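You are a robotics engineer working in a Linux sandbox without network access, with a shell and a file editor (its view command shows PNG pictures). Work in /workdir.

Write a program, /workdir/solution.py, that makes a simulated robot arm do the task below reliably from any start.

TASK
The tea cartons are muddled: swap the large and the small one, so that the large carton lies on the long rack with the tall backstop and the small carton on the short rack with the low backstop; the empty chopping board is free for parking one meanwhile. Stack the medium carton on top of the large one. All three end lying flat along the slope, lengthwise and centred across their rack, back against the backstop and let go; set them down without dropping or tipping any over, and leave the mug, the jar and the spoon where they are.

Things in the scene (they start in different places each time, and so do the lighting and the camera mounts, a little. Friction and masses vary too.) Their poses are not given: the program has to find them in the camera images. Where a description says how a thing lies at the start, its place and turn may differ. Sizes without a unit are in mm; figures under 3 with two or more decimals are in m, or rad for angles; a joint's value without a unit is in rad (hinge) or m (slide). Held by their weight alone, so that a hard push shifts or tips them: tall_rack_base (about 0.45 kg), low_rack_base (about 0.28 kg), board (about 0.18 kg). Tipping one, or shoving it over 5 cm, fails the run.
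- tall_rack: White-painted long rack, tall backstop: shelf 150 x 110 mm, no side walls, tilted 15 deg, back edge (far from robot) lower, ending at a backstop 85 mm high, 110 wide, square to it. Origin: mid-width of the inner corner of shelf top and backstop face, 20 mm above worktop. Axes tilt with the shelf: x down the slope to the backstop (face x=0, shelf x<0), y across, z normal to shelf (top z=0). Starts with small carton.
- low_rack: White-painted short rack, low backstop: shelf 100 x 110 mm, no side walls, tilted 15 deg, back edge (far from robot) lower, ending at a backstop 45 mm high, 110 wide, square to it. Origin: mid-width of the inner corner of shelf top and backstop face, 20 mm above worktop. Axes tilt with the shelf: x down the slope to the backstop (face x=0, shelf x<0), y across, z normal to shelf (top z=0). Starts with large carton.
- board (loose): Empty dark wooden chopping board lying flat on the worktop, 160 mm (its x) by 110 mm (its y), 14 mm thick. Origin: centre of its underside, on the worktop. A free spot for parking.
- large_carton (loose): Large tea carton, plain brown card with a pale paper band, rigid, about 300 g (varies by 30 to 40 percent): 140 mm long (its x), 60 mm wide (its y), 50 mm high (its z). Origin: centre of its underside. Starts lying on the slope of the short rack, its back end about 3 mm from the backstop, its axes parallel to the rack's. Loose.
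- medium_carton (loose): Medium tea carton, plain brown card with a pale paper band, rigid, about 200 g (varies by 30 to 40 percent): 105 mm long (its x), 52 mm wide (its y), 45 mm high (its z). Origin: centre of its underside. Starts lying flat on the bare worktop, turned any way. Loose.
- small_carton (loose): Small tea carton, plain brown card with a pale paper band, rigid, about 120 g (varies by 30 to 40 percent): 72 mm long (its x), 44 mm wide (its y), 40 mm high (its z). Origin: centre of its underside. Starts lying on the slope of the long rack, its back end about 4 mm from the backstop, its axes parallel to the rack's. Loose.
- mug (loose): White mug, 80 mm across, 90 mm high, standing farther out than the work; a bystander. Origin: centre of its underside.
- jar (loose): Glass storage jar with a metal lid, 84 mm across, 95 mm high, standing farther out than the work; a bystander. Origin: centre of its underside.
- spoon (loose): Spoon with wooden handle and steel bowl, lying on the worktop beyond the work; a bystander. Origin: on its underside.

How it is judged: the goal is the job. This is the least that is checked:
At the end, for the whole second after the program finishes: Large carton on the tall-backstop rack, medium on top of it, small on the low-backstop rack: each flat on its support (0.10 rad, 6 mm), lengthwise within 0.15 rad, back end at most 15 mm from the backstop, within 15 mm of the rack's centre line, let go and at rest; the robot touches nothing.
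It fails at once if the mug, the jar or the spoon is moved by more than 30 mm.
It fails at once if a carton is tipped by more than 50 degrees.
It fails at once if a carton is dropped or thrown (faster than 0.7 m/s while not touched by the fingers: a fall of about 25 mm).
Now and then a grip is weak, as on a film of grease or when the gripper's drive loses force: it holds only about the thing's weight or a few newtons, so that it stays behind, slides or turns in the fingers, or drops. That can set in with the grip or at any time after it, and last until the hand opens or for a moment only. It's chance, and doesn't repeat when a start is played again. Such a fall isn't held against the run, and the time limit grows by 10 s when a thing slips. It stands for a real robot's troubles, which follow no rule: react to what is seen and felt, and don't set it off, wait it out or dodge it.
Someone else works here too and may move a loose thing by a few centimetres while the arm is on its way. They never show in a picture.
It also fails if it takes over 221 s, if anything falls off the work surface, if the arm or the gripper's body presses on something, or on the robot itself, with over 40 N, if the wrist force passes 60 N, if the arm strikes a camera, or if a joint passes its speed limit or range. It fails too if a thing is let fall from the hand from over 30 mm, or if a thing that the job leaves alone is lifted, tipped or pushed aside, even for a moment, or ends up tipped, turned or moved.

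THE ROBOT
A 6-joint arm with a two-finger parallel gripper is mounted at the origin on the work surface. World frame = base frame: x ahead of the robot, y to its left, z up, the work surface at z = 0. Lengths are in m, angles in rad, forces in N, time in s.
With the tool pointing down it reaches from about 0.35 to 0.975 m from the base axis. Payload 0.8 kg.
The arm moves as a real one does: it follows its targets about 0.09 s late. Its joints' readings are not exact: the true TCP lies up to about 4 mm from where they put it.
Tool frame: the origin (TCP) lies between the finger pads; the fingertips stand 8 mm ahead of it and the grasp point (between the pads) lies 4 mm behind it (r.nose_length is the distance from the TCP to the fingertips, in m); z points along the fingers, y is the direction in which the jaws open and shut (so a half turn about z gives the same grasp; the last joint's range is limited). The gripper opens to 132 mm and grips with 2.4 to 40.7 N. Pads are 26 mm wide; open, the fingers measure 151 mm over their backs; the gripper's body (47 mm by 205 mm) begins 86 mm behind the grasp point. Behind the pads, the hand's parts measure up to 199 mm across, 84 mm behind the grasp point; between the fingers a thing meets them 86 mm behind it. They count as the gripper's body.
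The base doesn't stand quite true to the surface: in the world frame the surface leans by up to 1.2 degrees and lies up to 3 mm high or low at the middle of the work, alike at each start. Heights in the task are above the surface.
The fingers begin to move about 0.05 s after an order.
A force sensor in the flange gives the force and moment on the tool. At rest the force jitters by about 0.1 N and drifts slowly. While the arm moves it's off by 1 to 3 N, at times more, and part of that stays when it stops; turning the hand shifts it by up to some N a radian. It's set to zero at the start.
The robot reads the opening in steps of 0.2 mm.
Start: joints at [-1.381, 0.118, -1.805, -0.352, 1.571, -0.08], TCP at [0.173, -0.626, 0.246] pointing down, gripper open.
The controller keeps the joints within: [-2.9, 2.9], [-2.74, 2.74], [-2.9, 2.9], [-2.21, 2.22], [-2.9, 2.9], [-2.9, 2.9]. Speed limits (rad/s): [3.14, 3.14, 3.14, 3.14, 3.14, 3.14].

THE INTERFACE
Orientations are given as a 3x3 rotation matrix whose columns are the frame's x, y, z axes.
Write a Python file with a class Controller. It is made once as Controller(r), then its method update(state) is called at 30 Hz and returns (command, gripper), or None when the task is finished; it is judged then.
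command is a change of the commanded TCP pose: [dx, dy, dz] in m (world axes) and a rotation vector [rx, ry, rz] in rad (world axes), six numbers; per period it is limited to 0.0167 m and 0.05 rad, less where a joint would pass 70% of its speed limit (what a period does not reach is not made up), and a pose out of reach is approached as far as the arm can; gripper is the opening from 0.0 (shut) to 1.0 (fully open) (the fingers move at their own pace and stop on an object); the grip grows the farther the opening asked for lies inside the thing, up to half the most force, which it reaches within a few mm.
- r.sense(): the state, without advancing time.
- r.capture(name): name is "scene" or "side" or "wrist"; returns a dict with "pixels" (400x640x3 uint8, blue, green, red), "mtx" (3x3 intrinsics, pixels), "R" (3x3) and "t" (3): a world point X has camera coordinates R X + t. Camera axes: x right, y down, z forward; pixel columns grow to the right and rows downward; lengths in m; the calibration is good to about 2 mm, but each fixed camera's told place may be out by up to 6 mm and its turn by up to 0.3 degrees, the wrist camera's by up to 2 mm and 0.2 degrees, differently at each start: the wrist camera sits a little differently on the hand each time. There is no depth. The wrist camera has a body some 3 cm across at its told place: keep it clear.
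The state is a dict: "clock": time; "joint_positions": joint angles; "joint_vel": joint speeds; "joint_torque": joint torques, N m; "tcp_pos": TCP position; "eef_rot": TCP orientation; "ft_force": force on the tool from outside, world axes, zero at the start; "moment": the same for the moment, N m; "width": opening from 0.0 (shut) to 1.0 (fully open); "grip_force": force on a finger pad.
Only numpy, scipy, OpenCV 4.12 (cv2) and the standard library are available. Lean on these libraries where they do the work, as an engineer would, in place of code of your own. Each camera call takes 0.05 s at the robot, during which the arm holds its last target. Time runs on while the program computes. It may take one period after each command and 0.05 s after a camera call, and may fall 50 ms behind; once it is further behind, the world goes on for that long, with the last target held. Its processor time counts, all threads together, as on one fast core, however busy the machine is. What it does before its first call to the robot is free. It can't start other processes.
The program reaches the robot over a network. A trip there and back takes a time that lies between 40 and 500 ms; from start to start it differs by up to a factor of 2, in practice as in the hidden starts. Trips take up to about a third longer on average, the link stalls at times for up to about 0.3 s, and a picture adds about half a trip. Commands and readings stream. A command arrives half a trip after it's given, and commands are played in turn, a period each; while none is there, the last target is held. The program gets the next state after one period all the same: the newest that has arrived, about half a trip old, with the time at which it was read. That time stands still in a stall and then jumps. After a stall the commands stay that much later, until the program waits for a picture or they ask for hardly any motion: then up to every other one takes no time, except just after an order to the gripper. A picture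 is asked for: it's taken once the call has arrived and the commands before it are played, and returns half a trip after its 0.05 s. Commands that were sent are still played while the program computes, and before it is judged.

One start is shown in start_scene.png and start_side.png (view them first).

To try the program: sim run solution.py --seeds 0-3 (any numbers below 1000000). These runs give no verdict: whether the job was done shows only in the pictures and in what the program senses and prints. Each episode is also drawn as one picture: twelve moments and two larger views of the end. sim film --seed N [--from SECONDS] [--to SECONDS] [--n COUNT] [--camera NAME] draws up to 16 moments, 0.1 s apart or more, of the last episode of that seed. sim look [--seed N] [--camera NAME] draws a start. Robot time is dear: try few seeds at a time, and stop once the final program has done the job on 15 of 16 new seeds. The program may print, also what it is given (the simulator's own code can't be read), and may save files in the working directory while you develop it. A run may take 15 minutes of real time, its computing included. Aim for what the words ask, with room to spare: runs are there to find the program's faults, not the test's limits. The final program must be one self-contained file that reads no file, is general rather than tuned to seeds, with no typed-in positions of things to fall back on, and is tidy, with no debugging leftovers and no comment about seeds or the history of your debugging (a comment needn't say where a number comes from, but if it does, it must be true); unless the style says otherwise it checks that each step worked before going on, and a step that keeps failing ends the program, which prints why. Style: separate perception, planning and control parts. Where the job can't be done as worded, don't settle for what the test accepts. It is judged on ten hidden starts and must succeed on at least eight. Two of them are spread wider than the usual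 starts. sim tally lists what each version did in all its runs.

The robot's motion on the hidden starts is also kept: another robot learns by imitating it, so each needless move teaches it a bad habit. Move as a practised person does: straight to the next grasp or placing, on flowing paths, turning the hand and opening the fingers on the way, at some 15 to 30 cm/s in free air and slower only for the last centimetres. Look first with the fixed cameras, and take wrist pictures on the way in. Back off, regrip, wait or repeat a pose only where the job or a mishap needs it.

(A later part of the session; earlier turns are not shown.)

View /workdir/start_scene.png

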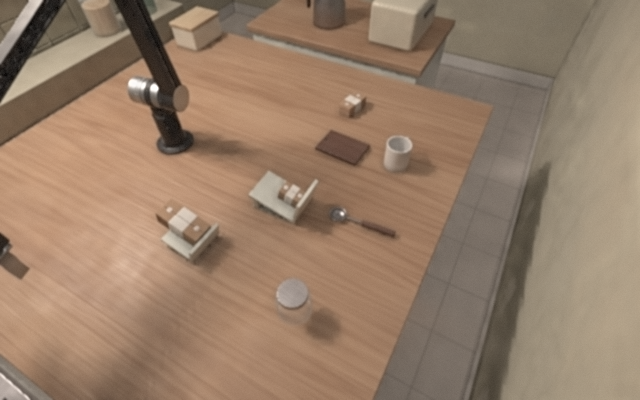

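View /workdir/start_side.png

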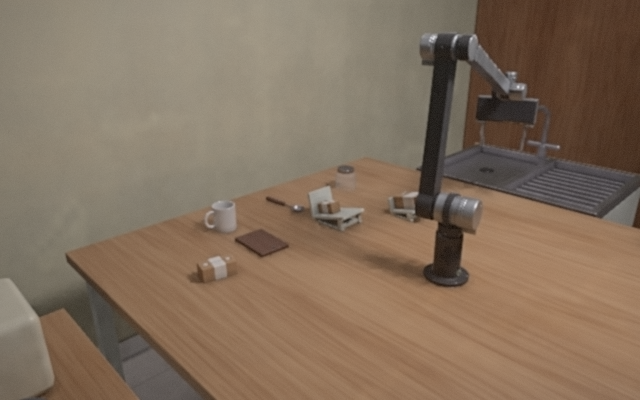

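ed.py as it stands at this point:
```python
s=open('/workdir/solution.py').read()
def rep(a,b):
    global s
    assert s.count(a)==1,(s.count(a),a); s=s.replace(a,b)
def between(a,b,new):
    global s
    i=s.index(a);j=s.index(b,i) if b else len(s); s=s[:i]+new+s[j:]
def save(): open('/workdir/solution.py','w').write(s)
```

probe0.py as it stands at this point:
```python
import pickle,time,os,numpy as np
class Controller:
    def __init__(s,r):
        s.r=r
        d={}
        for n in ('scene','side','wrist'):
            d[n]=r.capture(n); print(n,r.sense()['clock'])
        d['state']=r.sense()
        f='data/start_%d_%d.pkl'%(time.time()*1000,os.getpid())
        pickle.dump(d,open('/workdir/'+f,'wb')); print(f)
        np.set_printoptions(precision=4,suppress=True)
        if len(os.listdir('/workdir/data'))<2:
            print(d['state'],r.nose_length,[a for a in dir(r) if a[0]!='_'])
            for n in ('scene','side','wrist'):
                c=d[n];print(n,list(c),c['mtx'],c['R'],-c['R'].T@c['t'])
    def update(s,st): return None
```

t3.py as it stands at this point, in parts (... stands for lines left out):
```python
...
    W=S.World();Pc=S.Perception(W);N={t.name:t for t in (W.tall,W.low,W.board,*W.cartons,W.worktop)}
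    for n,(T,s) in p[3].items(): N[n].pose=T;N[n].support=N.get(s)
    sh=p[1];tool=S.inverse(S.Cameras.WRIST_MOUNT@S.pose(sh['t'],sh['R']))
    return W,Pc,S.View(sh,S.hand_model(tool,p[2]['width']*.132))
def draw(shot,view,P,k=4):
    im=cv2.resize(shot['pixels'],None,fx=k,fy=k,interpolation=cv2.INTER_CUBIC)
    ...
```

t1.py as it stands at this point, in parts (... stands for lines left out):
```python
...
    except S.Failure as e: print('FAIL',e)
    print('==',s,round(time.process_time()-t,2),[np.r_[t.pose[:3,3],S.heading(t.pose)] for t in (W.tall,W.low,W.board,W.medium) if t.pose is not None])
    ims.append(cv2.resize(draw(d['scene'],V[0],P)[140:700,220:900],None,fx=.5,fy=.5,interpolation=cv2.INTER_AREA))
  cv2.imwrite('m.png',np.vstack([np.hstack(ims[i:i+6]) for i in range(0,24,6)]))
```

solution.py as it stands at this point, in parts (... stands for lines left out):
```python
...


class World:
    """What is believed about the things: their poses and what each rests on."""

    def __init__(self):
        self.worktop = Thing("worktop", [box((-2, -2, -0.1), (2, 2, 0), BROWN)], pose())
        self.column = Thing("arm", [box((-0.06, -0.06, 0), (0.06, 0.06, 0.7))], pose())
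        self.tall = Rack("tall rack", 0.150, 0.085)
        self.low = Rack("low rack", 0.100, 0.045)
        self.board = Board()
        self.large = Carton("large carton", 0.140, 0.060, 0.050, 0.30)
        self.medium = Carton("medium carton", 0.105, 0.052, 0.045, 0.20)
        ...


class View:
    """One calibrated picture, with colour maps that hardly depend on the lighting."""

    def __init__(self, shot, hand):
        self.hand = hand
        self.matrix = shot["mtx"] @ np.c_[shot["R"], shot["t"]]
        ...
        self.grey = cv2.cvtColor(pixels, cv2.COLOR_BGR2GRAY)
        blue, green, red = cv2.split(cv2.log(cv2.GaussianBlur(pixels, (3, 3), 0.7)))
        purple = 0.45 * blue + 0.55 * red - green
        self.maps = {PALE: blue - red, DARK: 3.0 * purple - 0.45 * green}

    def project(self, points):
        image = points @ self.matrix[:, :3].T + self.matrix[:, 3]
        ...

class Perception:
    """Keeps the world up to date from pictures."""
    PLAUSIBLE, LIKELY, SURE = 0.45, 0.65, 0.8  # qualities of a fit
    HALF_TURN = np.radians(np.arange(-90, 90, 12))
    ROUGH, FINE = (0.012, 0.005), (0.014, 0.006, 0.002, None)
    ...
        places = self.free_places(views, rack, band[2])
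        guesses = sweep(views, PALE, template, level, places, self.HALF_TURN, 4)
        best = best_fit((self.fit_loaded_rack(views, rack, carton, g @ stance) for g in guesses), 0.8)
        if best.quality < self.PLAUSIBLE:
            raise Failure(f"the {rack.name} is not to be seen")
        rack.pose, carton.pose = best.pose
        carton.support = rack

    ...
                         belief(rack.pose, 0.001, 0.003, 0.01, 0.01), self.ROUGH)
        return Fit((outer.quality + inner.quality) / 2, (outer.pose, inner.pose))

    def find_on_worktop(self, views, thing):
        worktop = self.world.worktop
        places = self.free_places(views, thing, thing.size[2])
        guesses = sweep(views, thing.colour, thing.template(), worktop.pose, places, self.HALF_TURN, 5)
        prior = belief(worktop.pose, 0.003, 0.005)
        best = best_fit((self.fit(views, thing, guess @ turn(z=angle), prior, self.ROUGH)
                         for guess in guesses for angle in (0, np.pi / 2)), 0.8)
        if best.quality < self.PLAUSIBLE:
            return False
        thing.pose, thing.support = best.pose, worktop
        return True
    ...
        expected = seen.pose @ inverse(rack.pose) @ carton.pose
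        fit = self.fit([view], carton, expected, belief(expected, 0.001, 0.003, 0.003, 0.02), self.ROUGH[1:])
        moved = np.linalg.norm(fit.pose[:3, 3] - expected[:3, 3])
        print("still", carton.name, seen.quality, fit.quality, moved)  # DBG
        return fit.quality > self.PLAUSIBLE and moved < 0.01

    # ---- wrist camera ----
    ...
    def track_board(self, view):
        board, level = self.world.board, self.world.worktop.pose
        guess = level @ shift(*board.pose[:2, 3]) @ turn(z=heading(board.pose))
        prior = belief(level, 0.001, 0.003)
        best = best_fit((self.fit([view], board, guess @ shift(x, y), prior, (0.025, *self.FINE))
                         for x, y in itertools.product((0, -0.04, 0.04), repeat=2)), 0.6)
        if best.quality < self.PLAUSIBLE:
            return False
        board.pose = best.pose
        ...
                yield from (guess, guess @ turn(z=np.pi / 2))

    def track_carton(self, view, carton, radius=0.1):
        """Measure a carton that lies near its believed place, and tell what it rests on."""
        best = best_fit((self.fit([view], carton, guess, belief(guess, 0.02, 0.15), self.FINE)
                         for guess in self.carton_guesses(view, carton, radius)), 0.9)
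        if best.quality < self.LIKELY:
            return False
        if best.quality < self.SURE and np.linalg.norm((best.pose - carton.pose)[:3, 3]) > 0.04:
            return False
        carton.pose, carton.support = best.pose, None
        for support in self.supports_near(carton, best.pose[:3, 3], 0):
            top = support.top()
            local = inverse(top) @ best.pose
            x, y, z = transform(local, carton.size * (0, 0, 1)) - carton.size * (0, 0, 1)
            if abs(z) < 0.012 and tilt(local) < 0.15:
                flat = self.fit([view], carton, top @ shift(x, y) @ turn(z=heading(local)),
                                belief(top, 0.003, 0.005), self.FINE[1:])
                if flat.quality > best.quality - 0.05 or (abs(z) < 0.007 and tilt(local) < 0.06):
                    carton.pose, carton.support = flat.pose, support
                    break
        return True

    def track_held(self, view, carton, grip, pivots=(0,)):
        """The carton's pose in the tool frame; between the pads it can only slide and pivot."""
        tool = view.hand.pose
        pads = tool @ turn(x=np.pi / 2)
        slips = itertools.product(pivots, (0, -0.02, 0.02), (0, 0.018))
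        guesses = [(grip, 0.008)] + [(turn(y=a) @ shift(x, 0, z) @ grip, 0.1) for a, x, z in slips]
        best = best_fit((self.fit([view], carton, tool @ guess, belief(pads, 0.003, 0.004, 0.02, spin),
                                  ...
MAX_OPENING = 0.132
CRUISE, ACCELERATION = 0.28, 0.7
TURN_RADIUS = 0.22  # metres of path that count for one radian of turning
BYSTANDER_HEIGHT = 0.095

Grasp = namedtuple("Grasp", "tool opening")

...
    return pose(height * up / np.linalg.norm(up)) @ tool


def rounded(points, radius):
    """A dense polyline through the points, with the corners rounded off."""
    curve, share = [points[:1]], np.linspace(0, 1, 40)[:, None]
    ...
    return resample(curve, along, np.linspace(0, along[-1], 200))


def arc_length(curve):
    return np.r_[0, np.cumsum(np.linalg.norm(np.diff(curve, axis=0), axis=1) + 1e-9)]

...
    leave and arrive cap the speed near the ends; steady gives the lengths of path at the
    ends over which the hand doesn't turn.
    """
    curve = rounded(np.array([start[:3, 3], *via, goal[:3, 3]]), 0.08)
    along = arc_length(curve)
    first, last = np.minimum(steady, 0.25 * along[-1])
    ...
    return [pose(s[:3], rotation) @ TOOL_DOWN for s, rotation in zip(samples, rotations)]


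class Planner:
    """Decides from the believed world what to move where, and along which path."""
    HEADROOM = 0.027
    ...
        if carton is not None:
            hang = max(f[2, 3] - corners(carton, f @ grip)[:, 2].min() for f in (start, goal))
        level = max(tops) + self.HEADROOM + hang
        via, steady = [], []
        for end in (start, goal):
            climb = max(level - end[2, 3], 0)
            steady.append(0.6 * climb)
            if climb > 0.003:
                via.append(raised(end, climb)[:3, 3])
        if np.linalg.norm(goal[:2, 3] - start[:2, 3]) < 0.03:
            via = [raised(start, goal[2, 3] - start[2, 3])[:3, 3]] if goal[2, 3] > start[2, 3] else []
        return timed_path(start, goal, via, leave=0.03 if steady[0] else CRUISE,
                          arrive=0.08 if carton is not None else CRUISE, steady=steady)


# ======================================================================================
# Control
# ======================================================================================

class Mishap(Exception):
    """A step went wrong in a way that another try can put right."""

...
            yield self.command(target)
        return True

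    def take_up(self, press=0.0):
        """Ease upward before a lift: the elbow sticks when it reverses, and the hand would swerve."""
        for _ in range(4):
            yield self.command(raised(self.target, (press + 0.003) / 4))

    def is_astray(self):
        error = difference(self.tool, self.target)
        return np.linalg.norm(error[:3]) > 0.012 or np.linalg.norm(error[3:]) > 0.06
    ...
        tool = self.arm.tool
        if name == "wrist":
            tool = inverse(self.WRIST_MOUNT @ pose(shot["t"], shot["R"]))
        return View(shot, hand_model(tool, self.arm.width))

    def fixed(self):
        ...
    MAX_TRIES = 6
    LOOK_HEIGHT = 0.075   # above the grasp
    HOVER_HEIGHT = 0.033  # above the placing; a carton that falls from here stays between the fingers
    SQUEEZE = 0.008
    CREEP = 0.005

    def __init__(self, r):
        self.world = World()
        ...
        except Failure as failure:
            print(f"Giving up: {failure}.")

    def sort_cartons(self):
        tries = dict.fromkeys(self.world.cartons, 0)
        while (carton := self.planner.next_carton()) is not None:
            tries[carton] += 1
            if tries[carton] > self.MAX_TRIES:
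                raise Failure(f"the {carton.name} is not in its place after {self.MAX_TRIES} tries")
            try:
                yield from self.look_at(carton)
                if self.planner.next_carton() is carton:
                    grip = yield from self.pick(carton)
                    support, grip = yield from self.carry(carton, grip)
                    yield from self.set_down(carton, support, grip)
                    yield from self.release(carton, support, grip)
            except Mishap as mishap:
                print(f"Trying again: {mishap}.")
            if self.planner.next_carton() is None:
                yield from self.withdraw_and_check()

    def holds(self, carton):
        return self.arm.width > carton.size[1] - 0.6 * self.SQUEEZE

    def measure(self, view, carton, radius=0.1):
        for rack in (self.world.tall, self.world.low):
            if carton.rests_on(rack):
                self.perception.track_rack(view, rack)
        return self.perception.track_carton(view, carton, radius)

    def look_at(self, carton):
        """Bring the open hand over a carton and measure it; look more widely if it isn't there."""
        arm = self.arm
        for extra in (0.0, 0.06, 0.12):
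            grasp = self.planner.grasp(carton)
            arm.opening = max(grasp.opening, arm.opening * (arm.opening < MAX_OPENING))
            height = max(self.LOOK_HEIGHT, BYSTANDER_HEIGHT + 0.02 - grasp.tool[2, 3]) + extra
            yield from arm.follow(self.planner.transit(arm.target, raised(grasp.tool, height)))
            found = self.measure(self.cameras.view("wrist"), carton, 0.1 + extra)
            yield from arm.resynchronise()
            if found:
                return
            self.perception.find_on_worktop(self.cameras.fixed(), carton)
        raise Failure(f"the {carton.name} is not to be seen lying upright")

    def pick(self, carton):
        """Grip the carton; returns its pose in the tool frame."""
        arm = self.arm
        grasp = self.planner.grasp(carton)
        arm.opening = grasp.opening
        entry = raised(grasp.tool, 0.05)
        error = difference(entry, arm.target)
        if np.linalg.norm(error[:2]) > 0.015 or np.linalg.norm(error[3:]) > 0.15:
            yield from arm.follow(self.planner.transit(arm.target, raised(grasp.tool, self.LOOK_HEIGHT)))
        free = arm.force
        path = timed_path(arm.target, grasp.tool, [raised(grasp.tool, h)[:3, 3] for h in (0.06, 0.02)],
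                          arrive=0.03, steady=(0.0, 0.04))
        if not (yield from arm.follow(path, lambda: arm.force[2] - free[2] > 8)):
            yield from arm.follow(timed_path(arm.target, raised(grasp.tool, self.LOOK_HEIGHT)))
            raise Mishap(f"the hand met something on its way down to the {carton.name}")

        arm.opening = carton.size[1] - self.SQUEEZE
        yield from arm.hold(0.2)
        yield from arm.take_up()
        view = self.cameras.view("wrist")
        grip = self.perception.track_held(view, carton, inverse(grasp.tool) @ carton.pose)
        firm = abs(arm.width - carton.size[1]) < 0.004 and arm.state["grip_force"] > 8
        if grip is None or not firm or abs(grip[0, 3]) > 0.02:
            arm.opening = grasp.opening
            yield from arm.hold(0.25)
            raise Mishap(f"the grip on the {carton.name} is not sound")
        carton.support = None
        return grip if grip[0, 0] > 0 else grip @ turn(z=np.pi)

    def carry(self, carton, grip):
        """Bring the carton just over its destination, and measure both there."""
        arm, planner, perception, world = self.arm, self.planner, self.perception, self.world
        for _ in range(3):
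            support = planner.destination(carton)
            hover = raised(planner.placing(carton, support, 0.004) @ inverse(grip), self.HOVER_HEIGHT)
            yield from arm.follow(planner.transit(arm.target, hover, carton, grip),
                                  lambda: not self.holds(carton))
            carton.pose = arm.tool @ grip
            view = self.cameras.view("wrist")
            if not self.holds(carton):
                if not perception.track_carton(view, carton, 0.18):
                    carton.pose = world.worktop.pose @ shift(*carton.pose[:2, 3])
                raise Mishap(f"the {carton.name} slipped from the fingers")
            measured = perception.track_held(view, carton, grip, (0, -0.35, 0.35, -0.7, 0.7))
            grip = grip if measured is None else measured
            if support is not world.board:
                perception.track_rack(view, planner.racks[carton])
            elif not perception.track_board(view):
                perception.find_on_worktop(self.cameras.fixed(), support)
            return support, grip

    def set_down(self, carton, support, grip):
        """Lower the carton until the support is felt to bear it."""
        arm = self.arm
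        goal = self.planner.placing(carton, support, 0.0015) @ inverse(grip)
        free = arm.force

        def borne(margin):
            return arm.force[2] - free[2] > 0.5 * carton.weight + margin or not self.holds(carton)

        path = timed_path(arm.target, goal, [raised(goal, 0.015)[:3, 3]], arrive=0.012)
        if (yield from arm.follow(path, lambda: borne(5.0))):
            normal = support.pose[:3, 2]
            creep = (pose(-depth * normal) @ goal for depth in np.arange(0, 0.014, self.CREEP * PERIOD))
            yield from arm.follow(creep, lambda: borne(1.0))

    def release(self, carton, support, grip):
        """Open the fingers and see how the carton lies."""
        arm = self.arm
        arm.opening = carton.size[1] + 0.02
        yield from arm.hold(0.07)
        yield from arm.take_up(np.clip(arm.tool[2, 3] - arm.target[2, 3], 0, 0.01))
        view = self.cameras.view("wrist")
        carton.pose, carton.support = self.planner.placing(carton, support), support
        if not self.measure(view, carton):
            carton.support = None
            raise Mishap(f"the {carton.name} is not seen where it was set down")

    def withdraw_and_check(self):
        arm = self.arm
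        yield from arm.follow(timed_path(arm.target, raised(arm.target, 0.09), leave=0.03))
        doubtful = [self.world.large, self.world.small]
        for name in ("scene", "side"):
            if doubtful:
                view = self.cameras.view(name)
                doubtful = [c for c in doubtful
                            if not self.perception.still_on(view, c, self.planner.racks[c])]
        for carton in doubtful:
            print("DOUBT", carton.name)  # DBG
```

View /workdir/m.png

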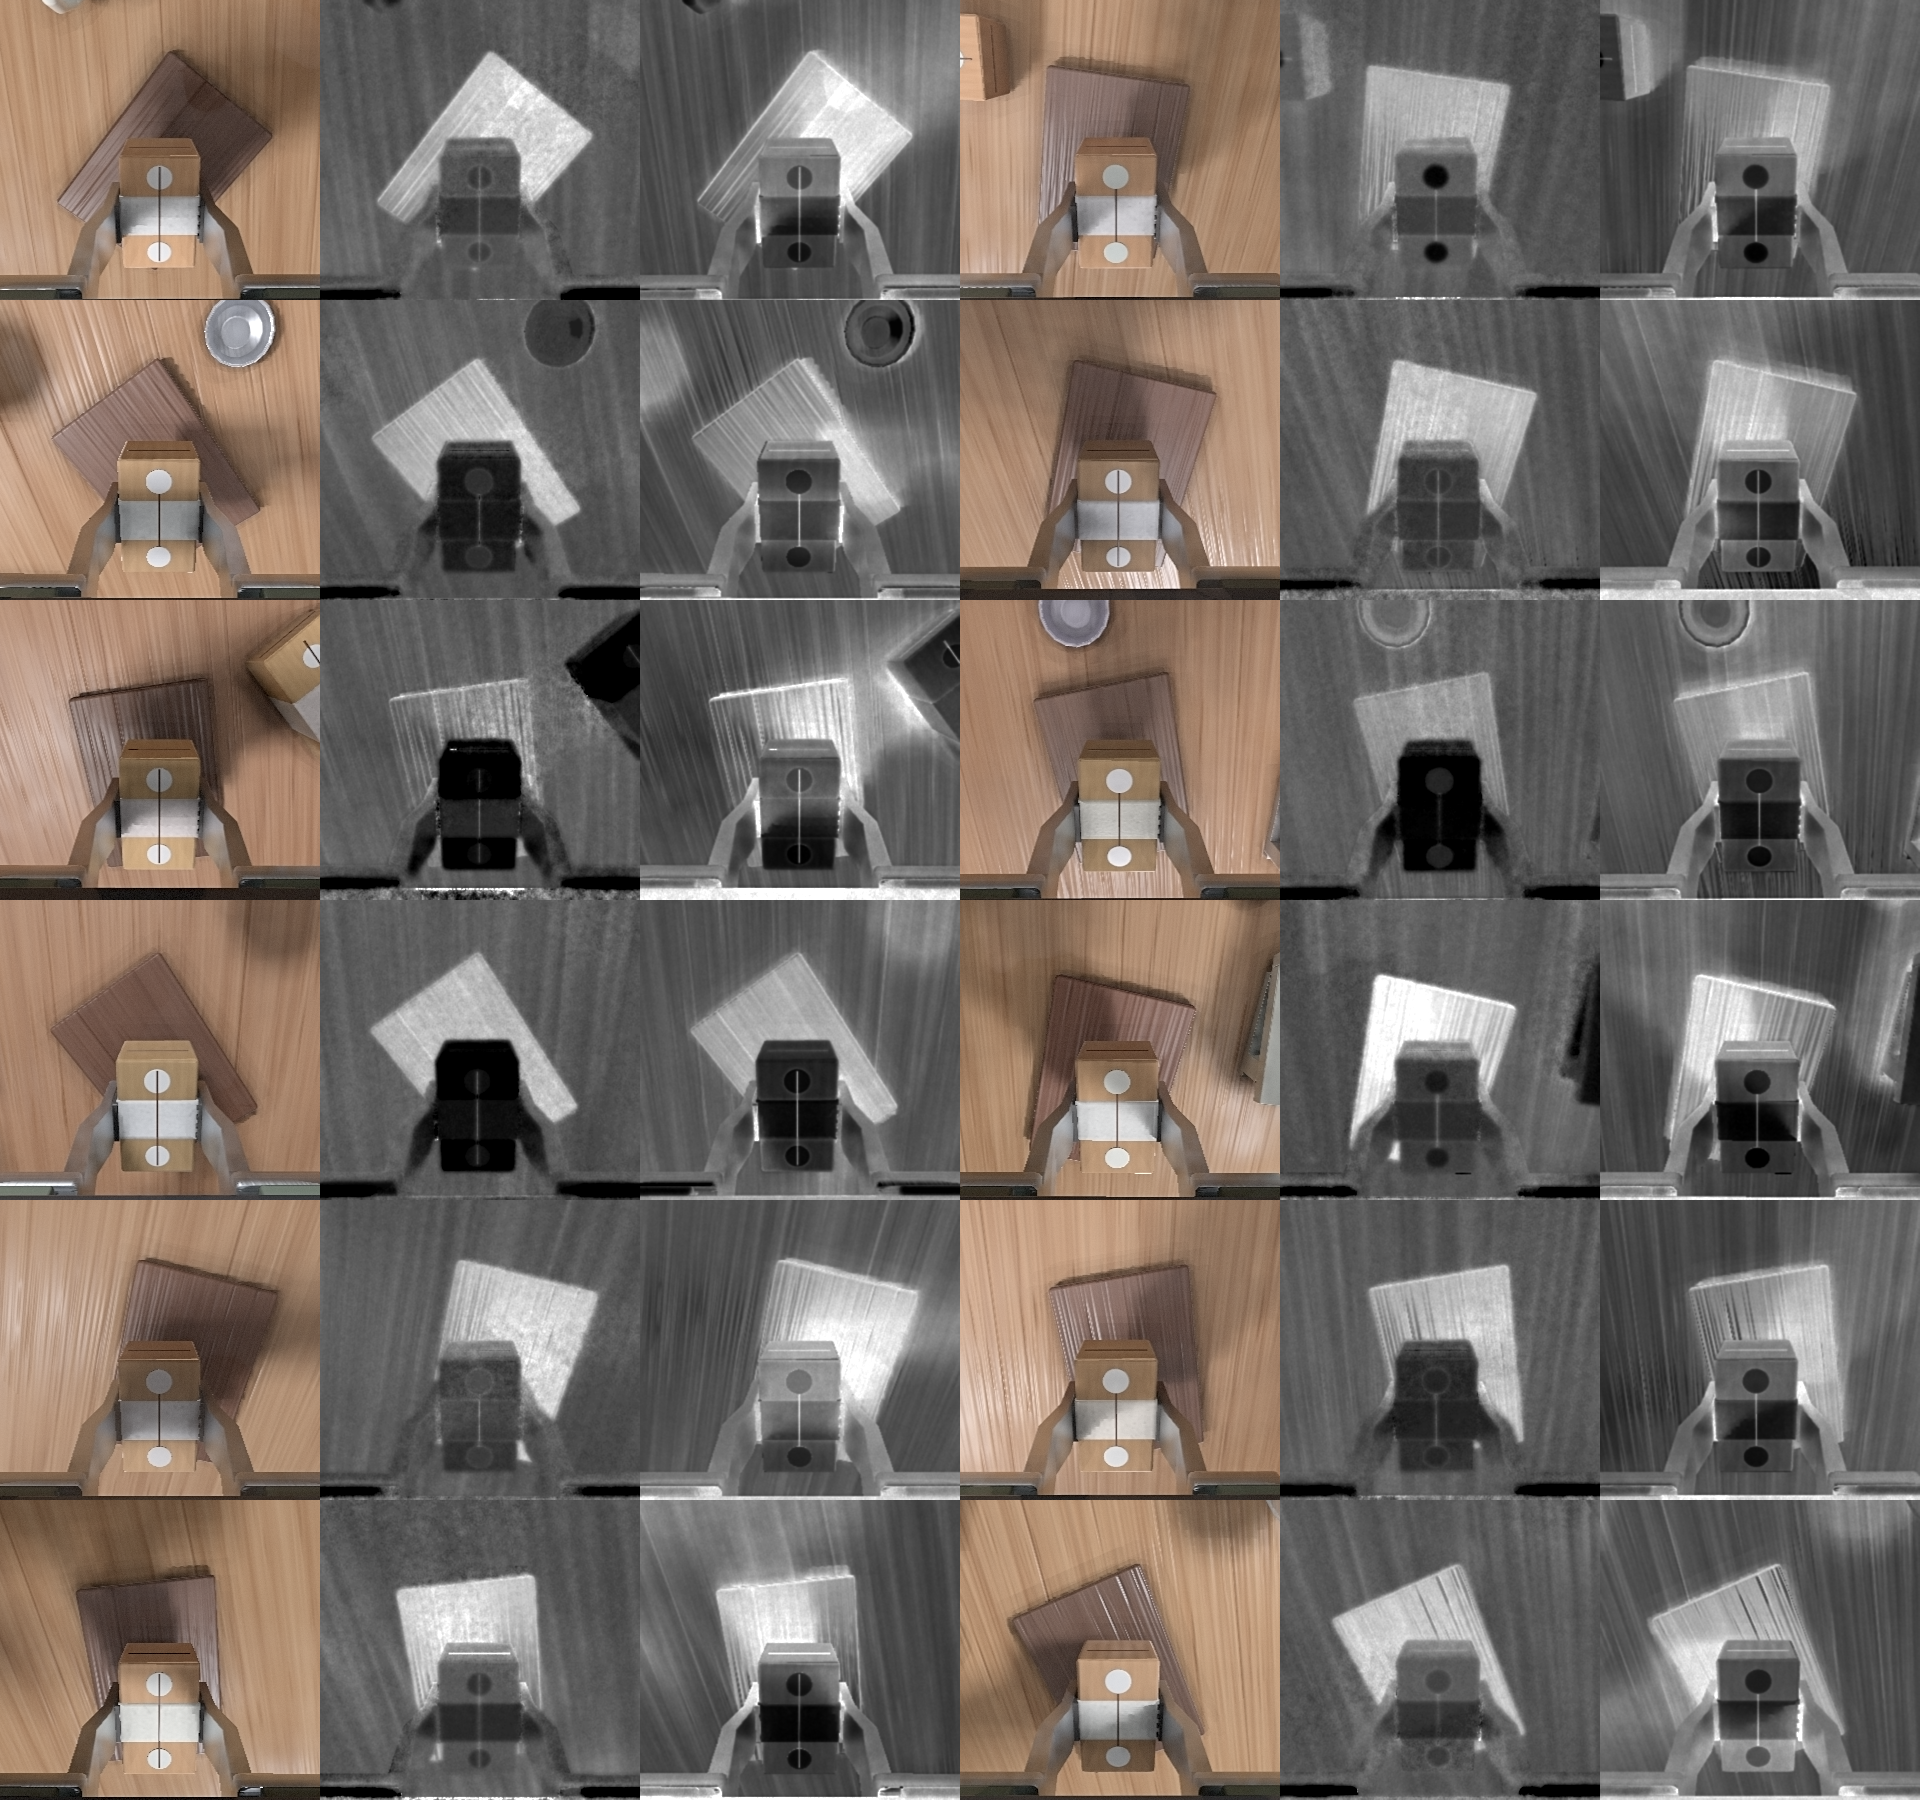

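```bash
cd /workdir; python3 - <<'E'
from ed import *
rep('''    """One calibrated picture, with colour maps that hardly depend on the lighting."""

    def __init__(self, shot, hand):''','''    """One calibrated picture, with colour maps that hardly depend on the lighting."""

    def __init__(self, shot, hand, close=False):''')
rep("""        self.maps = {PALE: blue - red, DARK: 3.0 * purple - 0.45 * green}
""","""        # From close by the board's hue tells it from shadows; from afar its darkness must help.
        dark = cv2.blur(10 * purple - 0.15 * green, (3, 3)) if close else 3 * purple - 0.45 * green
        self.maps = {PALE: blue - red, DARK: dark}
""")
rep("return View(shot, hand_model(tool, self.arm.width))","return View(shot, hand_model(tool, self.arm.width), close=name == \"wrist\")")
rep("PLAUSIBLE, LIKELY, SURE = 0.45,","FAINT, PLAUSIBLE, LIKELY, SURE = 0.3, 0.45,")
rep("""        if best.quality < self.PLAUSIBLE:
            raise Failure(f"the {rack""","""        if best.quality < self.FAINT:
            raise Failure(f"the {rack""")
between("    def find_on_worktop","        guesses = sweep(views, thing.colour",'''    def find_on_worktop(self, views, thing, ruled_out=()):
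        worktop = self.world.worktop
        places = self.free_places(views, thing, thing.size[2])
        for point in ruled_out:
            places = places[np.linalg.norm(places[:, :2] - point, axis=1) > 0.06]
''')
rep("""        if best.quality < self.PLAUSIBLE:
            return False
        thing.pose,""","""        if best.quality < self.FAINT:
            return False
        thing.pose,""")
rep("""        prior = belief(level, 0.001, 0.003)
        best = best_fit((self.fit([view], board, guess @ shift(x, y), prior, (0.025, *self.FINE))
                         for x, y in itertools.product((0, -0.04, 0.04), repeat=2)), 0.6)
        if best.quality < self.PLAUSIBLE:""","""        prior = belief(level, 0.001, 0.003, 0.02, 0.1)
        best = best_fit((self.fit([view], board, guess @ shift(x, y), prior, (0.025, *self.ROUGH))
                         for x, y in itertools.product((0, -0.03, 0.03), repeat=2)), self.SURE)
        if best.quality < self.LIKELY:""")
rep('''rests on."""
        best = best_fit((self.fit([view], carton, guess, belief(guess, 0.02, 0.15), self.FINE)
''','''rests on."""
        if carton.support is not None:
            flat = self.fit_resting(view, carton, carton.pose, carton.support)
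            if flat.quality > 0.88:
                carton.pose = flat.pose
                return True
        best = best_fit((self.fit([view], carton, guess, belief(guess, 0.02, 0.1), self.FINE)
''')
between("        for support in self.supports_near(carton, best.pose[:3, 3], 0):","    def track_held",'''        for support in self.supports_near(carton, best.pose[:3, 3], 0):
            local = inverse(support.top()) @ carton.top()
            height, lean = abs(local[2, 3] - carton.size[2]), tilt(local)
            if height < 0.012 and lean < 0.15:
                flat = self.fit_resting(view, carton, best.pose, support)
                if flat.quality > best.quality - 0.05 or (height < 0.007 and lean < 0.06):
                    carton.pose, carton.support = flat.pose, support
                    break
        return True

    def fit_resting(self, view, carton, guess, support):
        top = support.top()
        local = inverse(top) @ guess @ shift(z=carton.size[2])
        flat = top @ shift(*local[:2, 3]) @ turn(z=heading(local))
        return self.fit([view], carton, flat, belief(top, 0.003, 0.005), self.FINE)

''')
rep('''        print("still", carton.name, seen.quality, fit.quality, moved)  # DBG
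''','')
between("def rounded(","def arc_length",'''def rounded(points, straight):
    """A dense polyline through the points, its corners rounded but its ends left straight."""
    legs = np.diff(points, axis=0)
    lengths = np.linalg.norm(legs, axis=1) + 1e-9
    room = lengths / 2
    room[[0, -1]] = np.maximum(lengths[[0, -1]] - straight, 0.4 * lengths[[0, -1]])
    cuts = legs * (np.minimum(room, CORNER) / lengths)[:, None]
    share = np.linspace(0, 1, 40)[:, None]
    bends = [corner - (1 - share) ** 2 * before + share ** 2 * after
             for corner, before, after in zip(points[1:], cuts, cuts[1:])]
    curve = np.vstack([points[0], *bends, points[-1]])
    along = arc_length(curve)
    return resample(curve, along, np.linspace(0, along[-1], 200))


''')
rep("BYSTANDER_HEIGHT = 0.095\n","CORNER = 0.08  # how far before a corner a path begins to bend\nINNER_REACH = 0.40\nBYSTANDER_HEIGHT = 0.095\n")
rep("goal[:3, 3]]), 0.08)","goal[:3, 3]]), (0.03, 0.01))")
between("        via, steady = [], []","# ====",'''        if np.linalg.norm(goal[:2, 3] - start[:2, 3]) < 0.03:
            level = max(start[2, 3], goal[2, 3])
        climbs = np.maximum(level - np.array([start[2, 3], goal[2, 3]]), 0)
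        first, last = raised(start, climbs[0])[:3, 3], raised(goal, climbs[1])[:3, 3]
        lift, sink = climbs > 0.003
        via = [first] * int(lift) + around_base(first, last) + [last] * int(sink)
        return timed_path(start, goal, via, leave=0.03 if lift else CRUISE,
                          arrive=CRUISE if carton is None else 0.06, steady=0.6 * climbs)


''')
rep('''class Planner:''','''def around_base(first, last):
    """A waypoint, if one is needed, that keeps a straight move within the arm's inner reach."""
    run = last - first
    share = -first[:2] @ run[:2] / (run[:2] @ run[:2] + 1e-9)
    nearest = first + share * run
    radius = np.linalg.norm(nearest[:2])
    if not 0.15 < share < 0.85 or radius > INNER_REACH - 0.02:
        return []
    return [np.r_[nearest[:2] * INNER_REACH / radius, nearest[2]]]


class Planner:''')
between("    def sort_cartons",None,'''    def sort_cartons(self):
        tries = dict.fromkeys(self.world.cartons, 0)
        while (carton := self.planner.next_carton()) is not None:
            tries[carton] += 1
            if tries[carton] > self.MAX_TRIES:
                raise Failure(f"the {carton.name} is not in its place after {self.MAX_TRIES} tries")
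            yield from self.look_at(carton)
            if self.planner.next_carton() is not carton:
                continue
            try:
                grip = yield from self.pick(carton)
                support, grip = yield from self.carry(carton, grip)
                yield from self.set_down(carton, support, grip)
                yield from self.release(carton, support)
            except Mishap as mishap:
                print(f"Trying again: {mishap}.")
            if self.planner.next_carton() is None:
                yield from self.withdraw_and_check(carton)

    def holds(self, carton):
        return self.arm.width > carton.size[1] - 0.5 * self.SQUEEZE

    def measure(self, view, carton, radius=0.1):
        """Measure a carton, and the rack if it lies on one; False if it isn't there."""
        for rack in (self.world.tall, self.world.low):
            if carton.rests_on(rack):
                self.perception.track_rack(view, rack)
        return self.perception.track_carton(view, carton, radius)

    def move_over(self, grasp, extra_height=0.0):
        """Bring the hand above a grasp, setting the fingers on the way."""
        arm = self.arm
        height = max(self.LOOK_HEIGHT, BYSTANDER_HEIGHT + 0.02 - grasp.tool[2, 3]) + extra_height
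        path = self.planner.transit(arm.target, raised(grasp.tool, height))
        yield from arm.follow(path[:len(path) // 2])
        arm.opening = grasp.opening
        yield from arm.follow(path[len(path) // 2:])

    def look_at(self, carton):
        """Measure a carton from above; look more widely if it isn't there."""
        searched = []
        for extra in (0.0, 0.05, 0.1, 0.1):
            yield from self.move_over(self.planner.grasp(carton), extra)
            found = self.measure(self.cameras.view("wrist"), carton, 0.1 + extra)
            yield from self.arm.resynchronise()
            if found:
                return
            searched.append(carton.pose[:2, 3])
            self.perception.find_on_worktop(self.cameras.fixed(), carton, searched[:-1])
        raise Failure(f"the {carton.name} is not to be seen lying upright")

    def pick(self, carton):
        """Go down to the carton and grip it; returns its pose in the tool frame."""
        arm = self.arm
        grasp = self.planner.grasp(carton)
        entry = raised(grasp.tool, 0.055)
        error = difference(entry, arm.target)
        if np.linalg.norm(error[:2]) > 0.04 or np.linalg.norm(error[3:]) > 0.35:
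            yield from self.move_over(grasp)
        arm.opening, free = grasp.opening, arm.force
        path = timed_path(arm.target, grasp.tool, [entry[:3, 3], raised(grasp.tool, 0.03)[:3, 3]],
                          arrive=0.025, steady=(0.0, 0.04))
        if not (yield from arm.follow(path, lambda: arm.force[2] - free[2] > 8)):
            raise Mishap(f"the hand met something on its way down to the {carton.name}")

        expected = inverse(grasp.tool) @ carton.pose
        for _ in range(3):
            arm.opening = carton.size[1] - self.SQUEEZE
            yield from arm.hold(0.2)
            yield from arm.take_up(grasp.tool)
            grip = self.perception.track_held(self.cameras.view("wrist"), carton, expected)
            centred = (grip is not None and abs(grip[0, 3] - expected[0, 3]) < 0.012
                       and abs(arm.width - carton.size[1]) < 0.004)
            if centred and arm.state["grip_force"] > self.FIRM_GRIP:
                carton.support = None
                return grip if grip[0, 0] > 0 else grip @ turn(z=np.pi)
            arm.opening = grasp.opening
            yield from arm.hold(0.25)
            if not centred:
                break
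            print(f"Gripping again: the grip on the {carton.name} is weak.")
        raise Mishap(f"the grip on the {carton.name} is not sound")

    def carry(self, carton, grip):
        """Bring the carton just over its destination, and measure both there."""
        arm, planner, perception = self.arm, self.planner, self.perception
        support = planner.destination(carton)

        def hover():
            return raised(planner.placing(carton, support, 0.004) @ inverse(grip), self.HOVER_HEIGHT)

        def lost():
            if self.holds(carton):
                carton.pose = arm.tool @ grip
            return not self.holds(carton)

        for _ in range(3):
            yield from arm.follow(planner.transit(arm.target, hover(), carton, grip), lost)
            view = self.cameras.view("wrist")
            if lost():
                perception.find_fallen(view, carton)
                raise Mishap(f"the {carton.name} slipped from the fingers")
            measured = perception.track_held(view, carton, grip, (0, -0.35, 0.35, -0.7, 0.7))
            if measured is not None:
                grip = limit_pivot(measured)
            if support is not self.world.board:
                perception.track_rack(view, planner.racks[carton])
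            elif not perception.track_board(view):
                perception.find_on_worktop(self.cameras.fixed(), support)
            yield from arm.resynchronise()
            if np.linalg.norm((hover() - arm.target)[:2, 3]) < 0.045:
                return support, grip
        raise Failure(f"the hand can't be brought over the {support.name}")

    def set_down(self, carton, support, grip):
        """Lower the carton until the support is felt to bear it.

        It is aimed a hair short of the backstop, since the arm yields outward as it presses.
        """
        arm = self.arm
        goal = self.planner.placing(carton, support, 0.0015) @ inverse(grip)
        free = arm.force

        def landed():
            near = arm.tool[2, 3] < goal[2, 3] + 0.006
            needed = 0.5 * carton.weight + (1.0 if near else 5.0)
            return arm.force[2] - free[2] > needed or not self.holds(carton)

        path = timed_path(arm.target, goal, [raised(goal, 0.018)[:3, 3]], arrive=0.012)
        path += [pose(-depth * support.pose[:3, 2]) @ goal
                 for depth in np.arange(0, 0.022, self.CREEP * PERIOD)]
        if (yield from arm.follow(path, landed)):
            raise Failure(f"the {support.name} is not felt under the {carton.name}")

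    def release(self, carton, support):
        """Open the fingers and see how the carton lies."""
        arm = self.arm
        arm.opening = carton.size[1] + 0.022
        yield from arm.hold(0.07)
        press = np.clip(arm.tool[2, 3] - arm.target[2, 3], 0, 0.005)
        yield from arm.take_up(raised(arm.target, press))
        carton.pose, carton.support = self.planner.placing(carton, support), support
        if not self.measure(self.cameras.view("wrist"), carton):
            carton.support = None
            raise Mishap(f"the {carton.name} is not seen where it was set down")

    def withdraw_and_check(self, last):
        """Lift the hand clear, and see that the cartons placed earlier have stayed put."""
        arm, racks = self.arm, self.planner.racks
        yield from arm.follow(timed_path(arm.target, raised(arm.target, 0.09), leave=0.03))
        doubtful = [carton for carton in self.world.cartons if carton is not last]
        for name in ("scene", "side"):
            if doubtful:
                view = self.cameras.view(name)
                doubtful = [c for c in doubtful if not self.perception.still_on(view, c, racks[c])]
        for carton in doubtful:
            print(f"Looking again: the {carton.name} may have been moved.")
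            carton.support = None
''')
between("    def take_up","    def is_astray",'''    def take_up(self, rest):
        """Ease upward before a lift: the elbow sticks when it reverses, and the hand would swerve."""
        step = difference(raised(rest, 0.003), self.target) / 4
        for _ in range(4):
            yield self.command(displaced(self.target, step))

''')
rep("    SQUEEZE = 0.008\n    CREEP = 0.005\n","    SQUEEZE = 0.008  # how far inside the carton the fingers are sent\n    FIRM_GRIP = 8.0\n    CREEP = 0.005  # speed while feeling for the support\n")
rep('''    def fit_resting(''','''    def find_fallen(self, view, carton):
        """Seek a carton below where it was last held; unseen, it is taken to lie straight below."""
        below = [t.top() for t in self.supports_near(carton, carton.pose[:3, 3], 0)]
        height = max(top[2, 3] for top in below)
        carton.pose = shift(*carton.pose[:2, 3], height) @ turn(z=heading(carton.pose))
        self.track_carton(view, carton, 0.18)

    def fit_resting(''')
rep('''def rounded(''','''def limit_pivot(grip):
    """The grip to plan with: the hand makes up for only so much pivoting between the pads."""
    pivot = np.arctan2(-grip[2, 0], grip[0, 0])
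    return turn(y=np.clip(pivot, -0.4, 0.4) - pivot) @ grip


def rounded(''')
save()
E
sed -i "s/p\[2\]\['width'\]\*.132))/p[2]['width']*.132),True)/" t3.py
OMP_NUM_THREADS=1 python3 - <<'E'
from t3 import *
for s in range(13):
    L,P=load(s);out=[]
    for dx,dy,a in((0,0,0),(.03,0,.1),(-.025,.02,-.1),(0,-.03,.2)):
        W,Pc,V=setup(P[6 if s==10 else 4]);Pc.track_held(V,W.small,S.TOOL_DOWN@S.shift(z=-.02));W.worktop.pose=S.shift(z=.001)
        b=W.board.pose.copy();W.board.pose=S.shift(dx,dy)@b@S.turn(z=a);ok=Pc.track_board(V)
        o=S.Outline(V,W.board,W.board.pose,Pc.others(W.board))
        out.append((int(ok),round(o.agreement(W.board.pose)/o.count,2),S.difference(W.board.pose,b)[[0,1,2,5]]*1e3))
    print(s,*[f'{a} {b} {c}' for a,b,c in out])
E
sim run probe0.py --seeds 24-59 | awk '/^seed/{s=$2;sub(":","",s)} /data\/start/{print "mv",$1,"data/s" s ".pkl"}' | sh
sed -i 's/range(24)/range(24,60)/; s/range(0,24,6)/range(0,36,6)/; s/^  ims=\[\]/  ims=[];bf=S.best_fit;S.best_fit=lambda *a:(lambda r:(print(round(r.quality,2),end=" "),r)[1])(bf(*a))/; s/,\[np.r_\[t.pose.*$/)/' t1.py; OMP_NUM_THREADS=1 python3 t1.py solution | paste - - -
```

View /workdir/m.png

```text
0 1 1.0 [ 7.9 -3.7  1.6 -9.7] 1 1.0 [ 7.9 -3.7  1.6 -9.7] 1 1.0 [ 7.9 -3.7  1.6 -9.9] 1 1.0 [ 7.9 -3.7  1.6 -9.7]
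1 1 0.99 [-1.6  3.8  2.4 10.6] 1 0.99 [-1.6  3.9  2.4  9.7] 1 0.99 [-1.6  3.8  2.4 10.4] 1 0.98 [-1.6  3.8  2.4 10.8]
2 1 1.0 [-4.  -1.9 -3.9  6.3] 1 1.0 [-4.  -1.9 -3.9  6.3] 1 1.0 [-4.  -1.9 -3.9  6.2] 1 1.0 [-4.  -1.9 -3.9  6.3]
3 1 0.99 [ 0.2  8.4 -3.1  4.9] 1 0.99 [ 0.2  8.4 -3.1  5.1] 1 0.99 [ 0.2  8.4 -3.1  4.7] 1 0.99 [ 0.2  8.4 -3.1  5.2]
4 1 0.99 [ 3.2 -2.3 10.5  6.8] 1 0.99 [ 3.2 -2.3 10.5  6.7] 1 0.99 [ 3.2 -2.3 10.5  6.6] 1 0.99 [ 3.2 -2.3 10.5  7.6]
5 1 0.86 [-47.6   1.9   2.8   0.5] 0 0.07 [ 30.   0.   0. 100.] 0 0.1 [ -25.   20.    0. -100.] 1 0.95 [ -2.2   2.7   1.8 -15.3]
6 1 0.97 [-6.   2.9 -4.   0.1] 1 0.97 [-6.1  2.9 -4.   0.2] 1 0.97 [-6.1  2.9 -4.   0.1] 1 0.97 [-6.   2.9 -4.   0.3]
7 1 1.0 [ 2.7  0.5 -2.6 16.1] 1 1.0 [ 2.8  0.5 -2.6 16.3] 1 1.0 [ 2.7  0.5 -2.6 16.1] 1 1.0 [ 2.7  0.5 -2.6 16.3]
8 1 1.0 [-10.8  10.4   1.3   7.5] 1 1.0 [-10.8  10.4   1.3   7.5] 1 1.0 [-10.8  10.4   1.3   7.3] 1 1.0 [-10.8  10.4   1.3   7.6]
9 1 1.0 [  4.3 -14.9   7.1   6.5] 1 1.0 [  4.3 -14.9   7.1   6.3] 1 1.0 [  4.3 -14.8   7.1   5.3] 1 1.0 [  4.3 -14.9   7.1   6.9]
10 1 1.0 [ -0.3 -17.9  -1.6   3.2] 1 1.0 [ -0.3 -17.8  -1.3   3.2] 1 1.0 [ -0.3 -17.9  -1.6   3.2] 1 1.0 [ -0.3 -17.9  -1.7   3.4]
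11 1 1.0 [ 1.4  6.3 -1.3  2.6] 1 1.0 [ 1.4  6.3 -1.3  2.7] 1 1.0 [ 1.4  6.3 -1.3  2.4] 1 1.0 [ 1.4  6.3 -1.3  2.9]
12 1 1.0 [-5.   4.8  3.  -1.1] 1 1.0 [-5.   4.8  3.  -1. ] 1 1.0 [-5.   4.8  3.  -0.8] 1 1.0 [-5.   4.7  3.  -0.6]
0.82 0.88 0.99 0.92 == 24 0.29	0.75 0.8 0.83 0.67 == 25 0.47	0.85 0.93 0.56 0.91 == 26 0.41
0.72 0.87 0.84 0.91 == 27 0.4	0.63 0.8 0.86 0.71 == 28 0.56	0.79 0.89 0.54 0.83 == 29 0.45
0.79 0.84 0.96 0.88 == 30 0.43	0.83 0.86 0.86 0.81 == 31 0.32	0.76 0.84 0.89 0.74 == 32 0.4
0.73 0.89 0.62 0.73 == 33 0.43	0.73 0.81 0.79 0.76 == 34 0.47	0.81 0.96 0.68 0.82 == 35 0.4
0.81 0.9 0.99 0.74 == 36 0.35	0.79 0.74 0.9 0.87 == 37 0.33	0.75 0.82 0.63 0.83 == 38 0.34
0.73 0.82 0.89 0.73 == 39 0.32	0.74 0.76 0.92 0.78 == 40 0.44	0.76 0.8 0.92 0.92 == 41 0.3
0.73 0.74 0.45 0.9 == 42 0.37	0.73 0.76 0.81 0.79 == 43 0.42	0.78 0.88 0.96 0.84 == 44 0.38
0.79 0.87 0.87 0.86 == 45 0.34	0.76 0.87 0.97 0.87 == 46 0.3	0.74 0.9 0.79 0.92 == 47 0.43
0.77 0.86 0.92 0.81 == 48 0.36	0.86 0.9 0.86 0.86 == 49 0.32	0.86 0.9 0.94 0.86 == 50 0.31
0.76 0.8 0.96 0.8 == 51 0.35	0.83 0.89 0.99 0.71 == 52 0.34	0.77 0.82 0.98 0.85 == 53 0.32
0.76 0.89 0.97 0.93 == 54 0.42	0.72 0.74 0.93 0.82 == 55 0.34	0.79 0.81 0.95 0.72 == 56 0.39
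0.69 0.81 0.85 0.96 == 57 0.39	0.8 0.74 0.99 0.72 == 58 0.45	0.79 0.91 0.89 0.7 == 59 0.36
```

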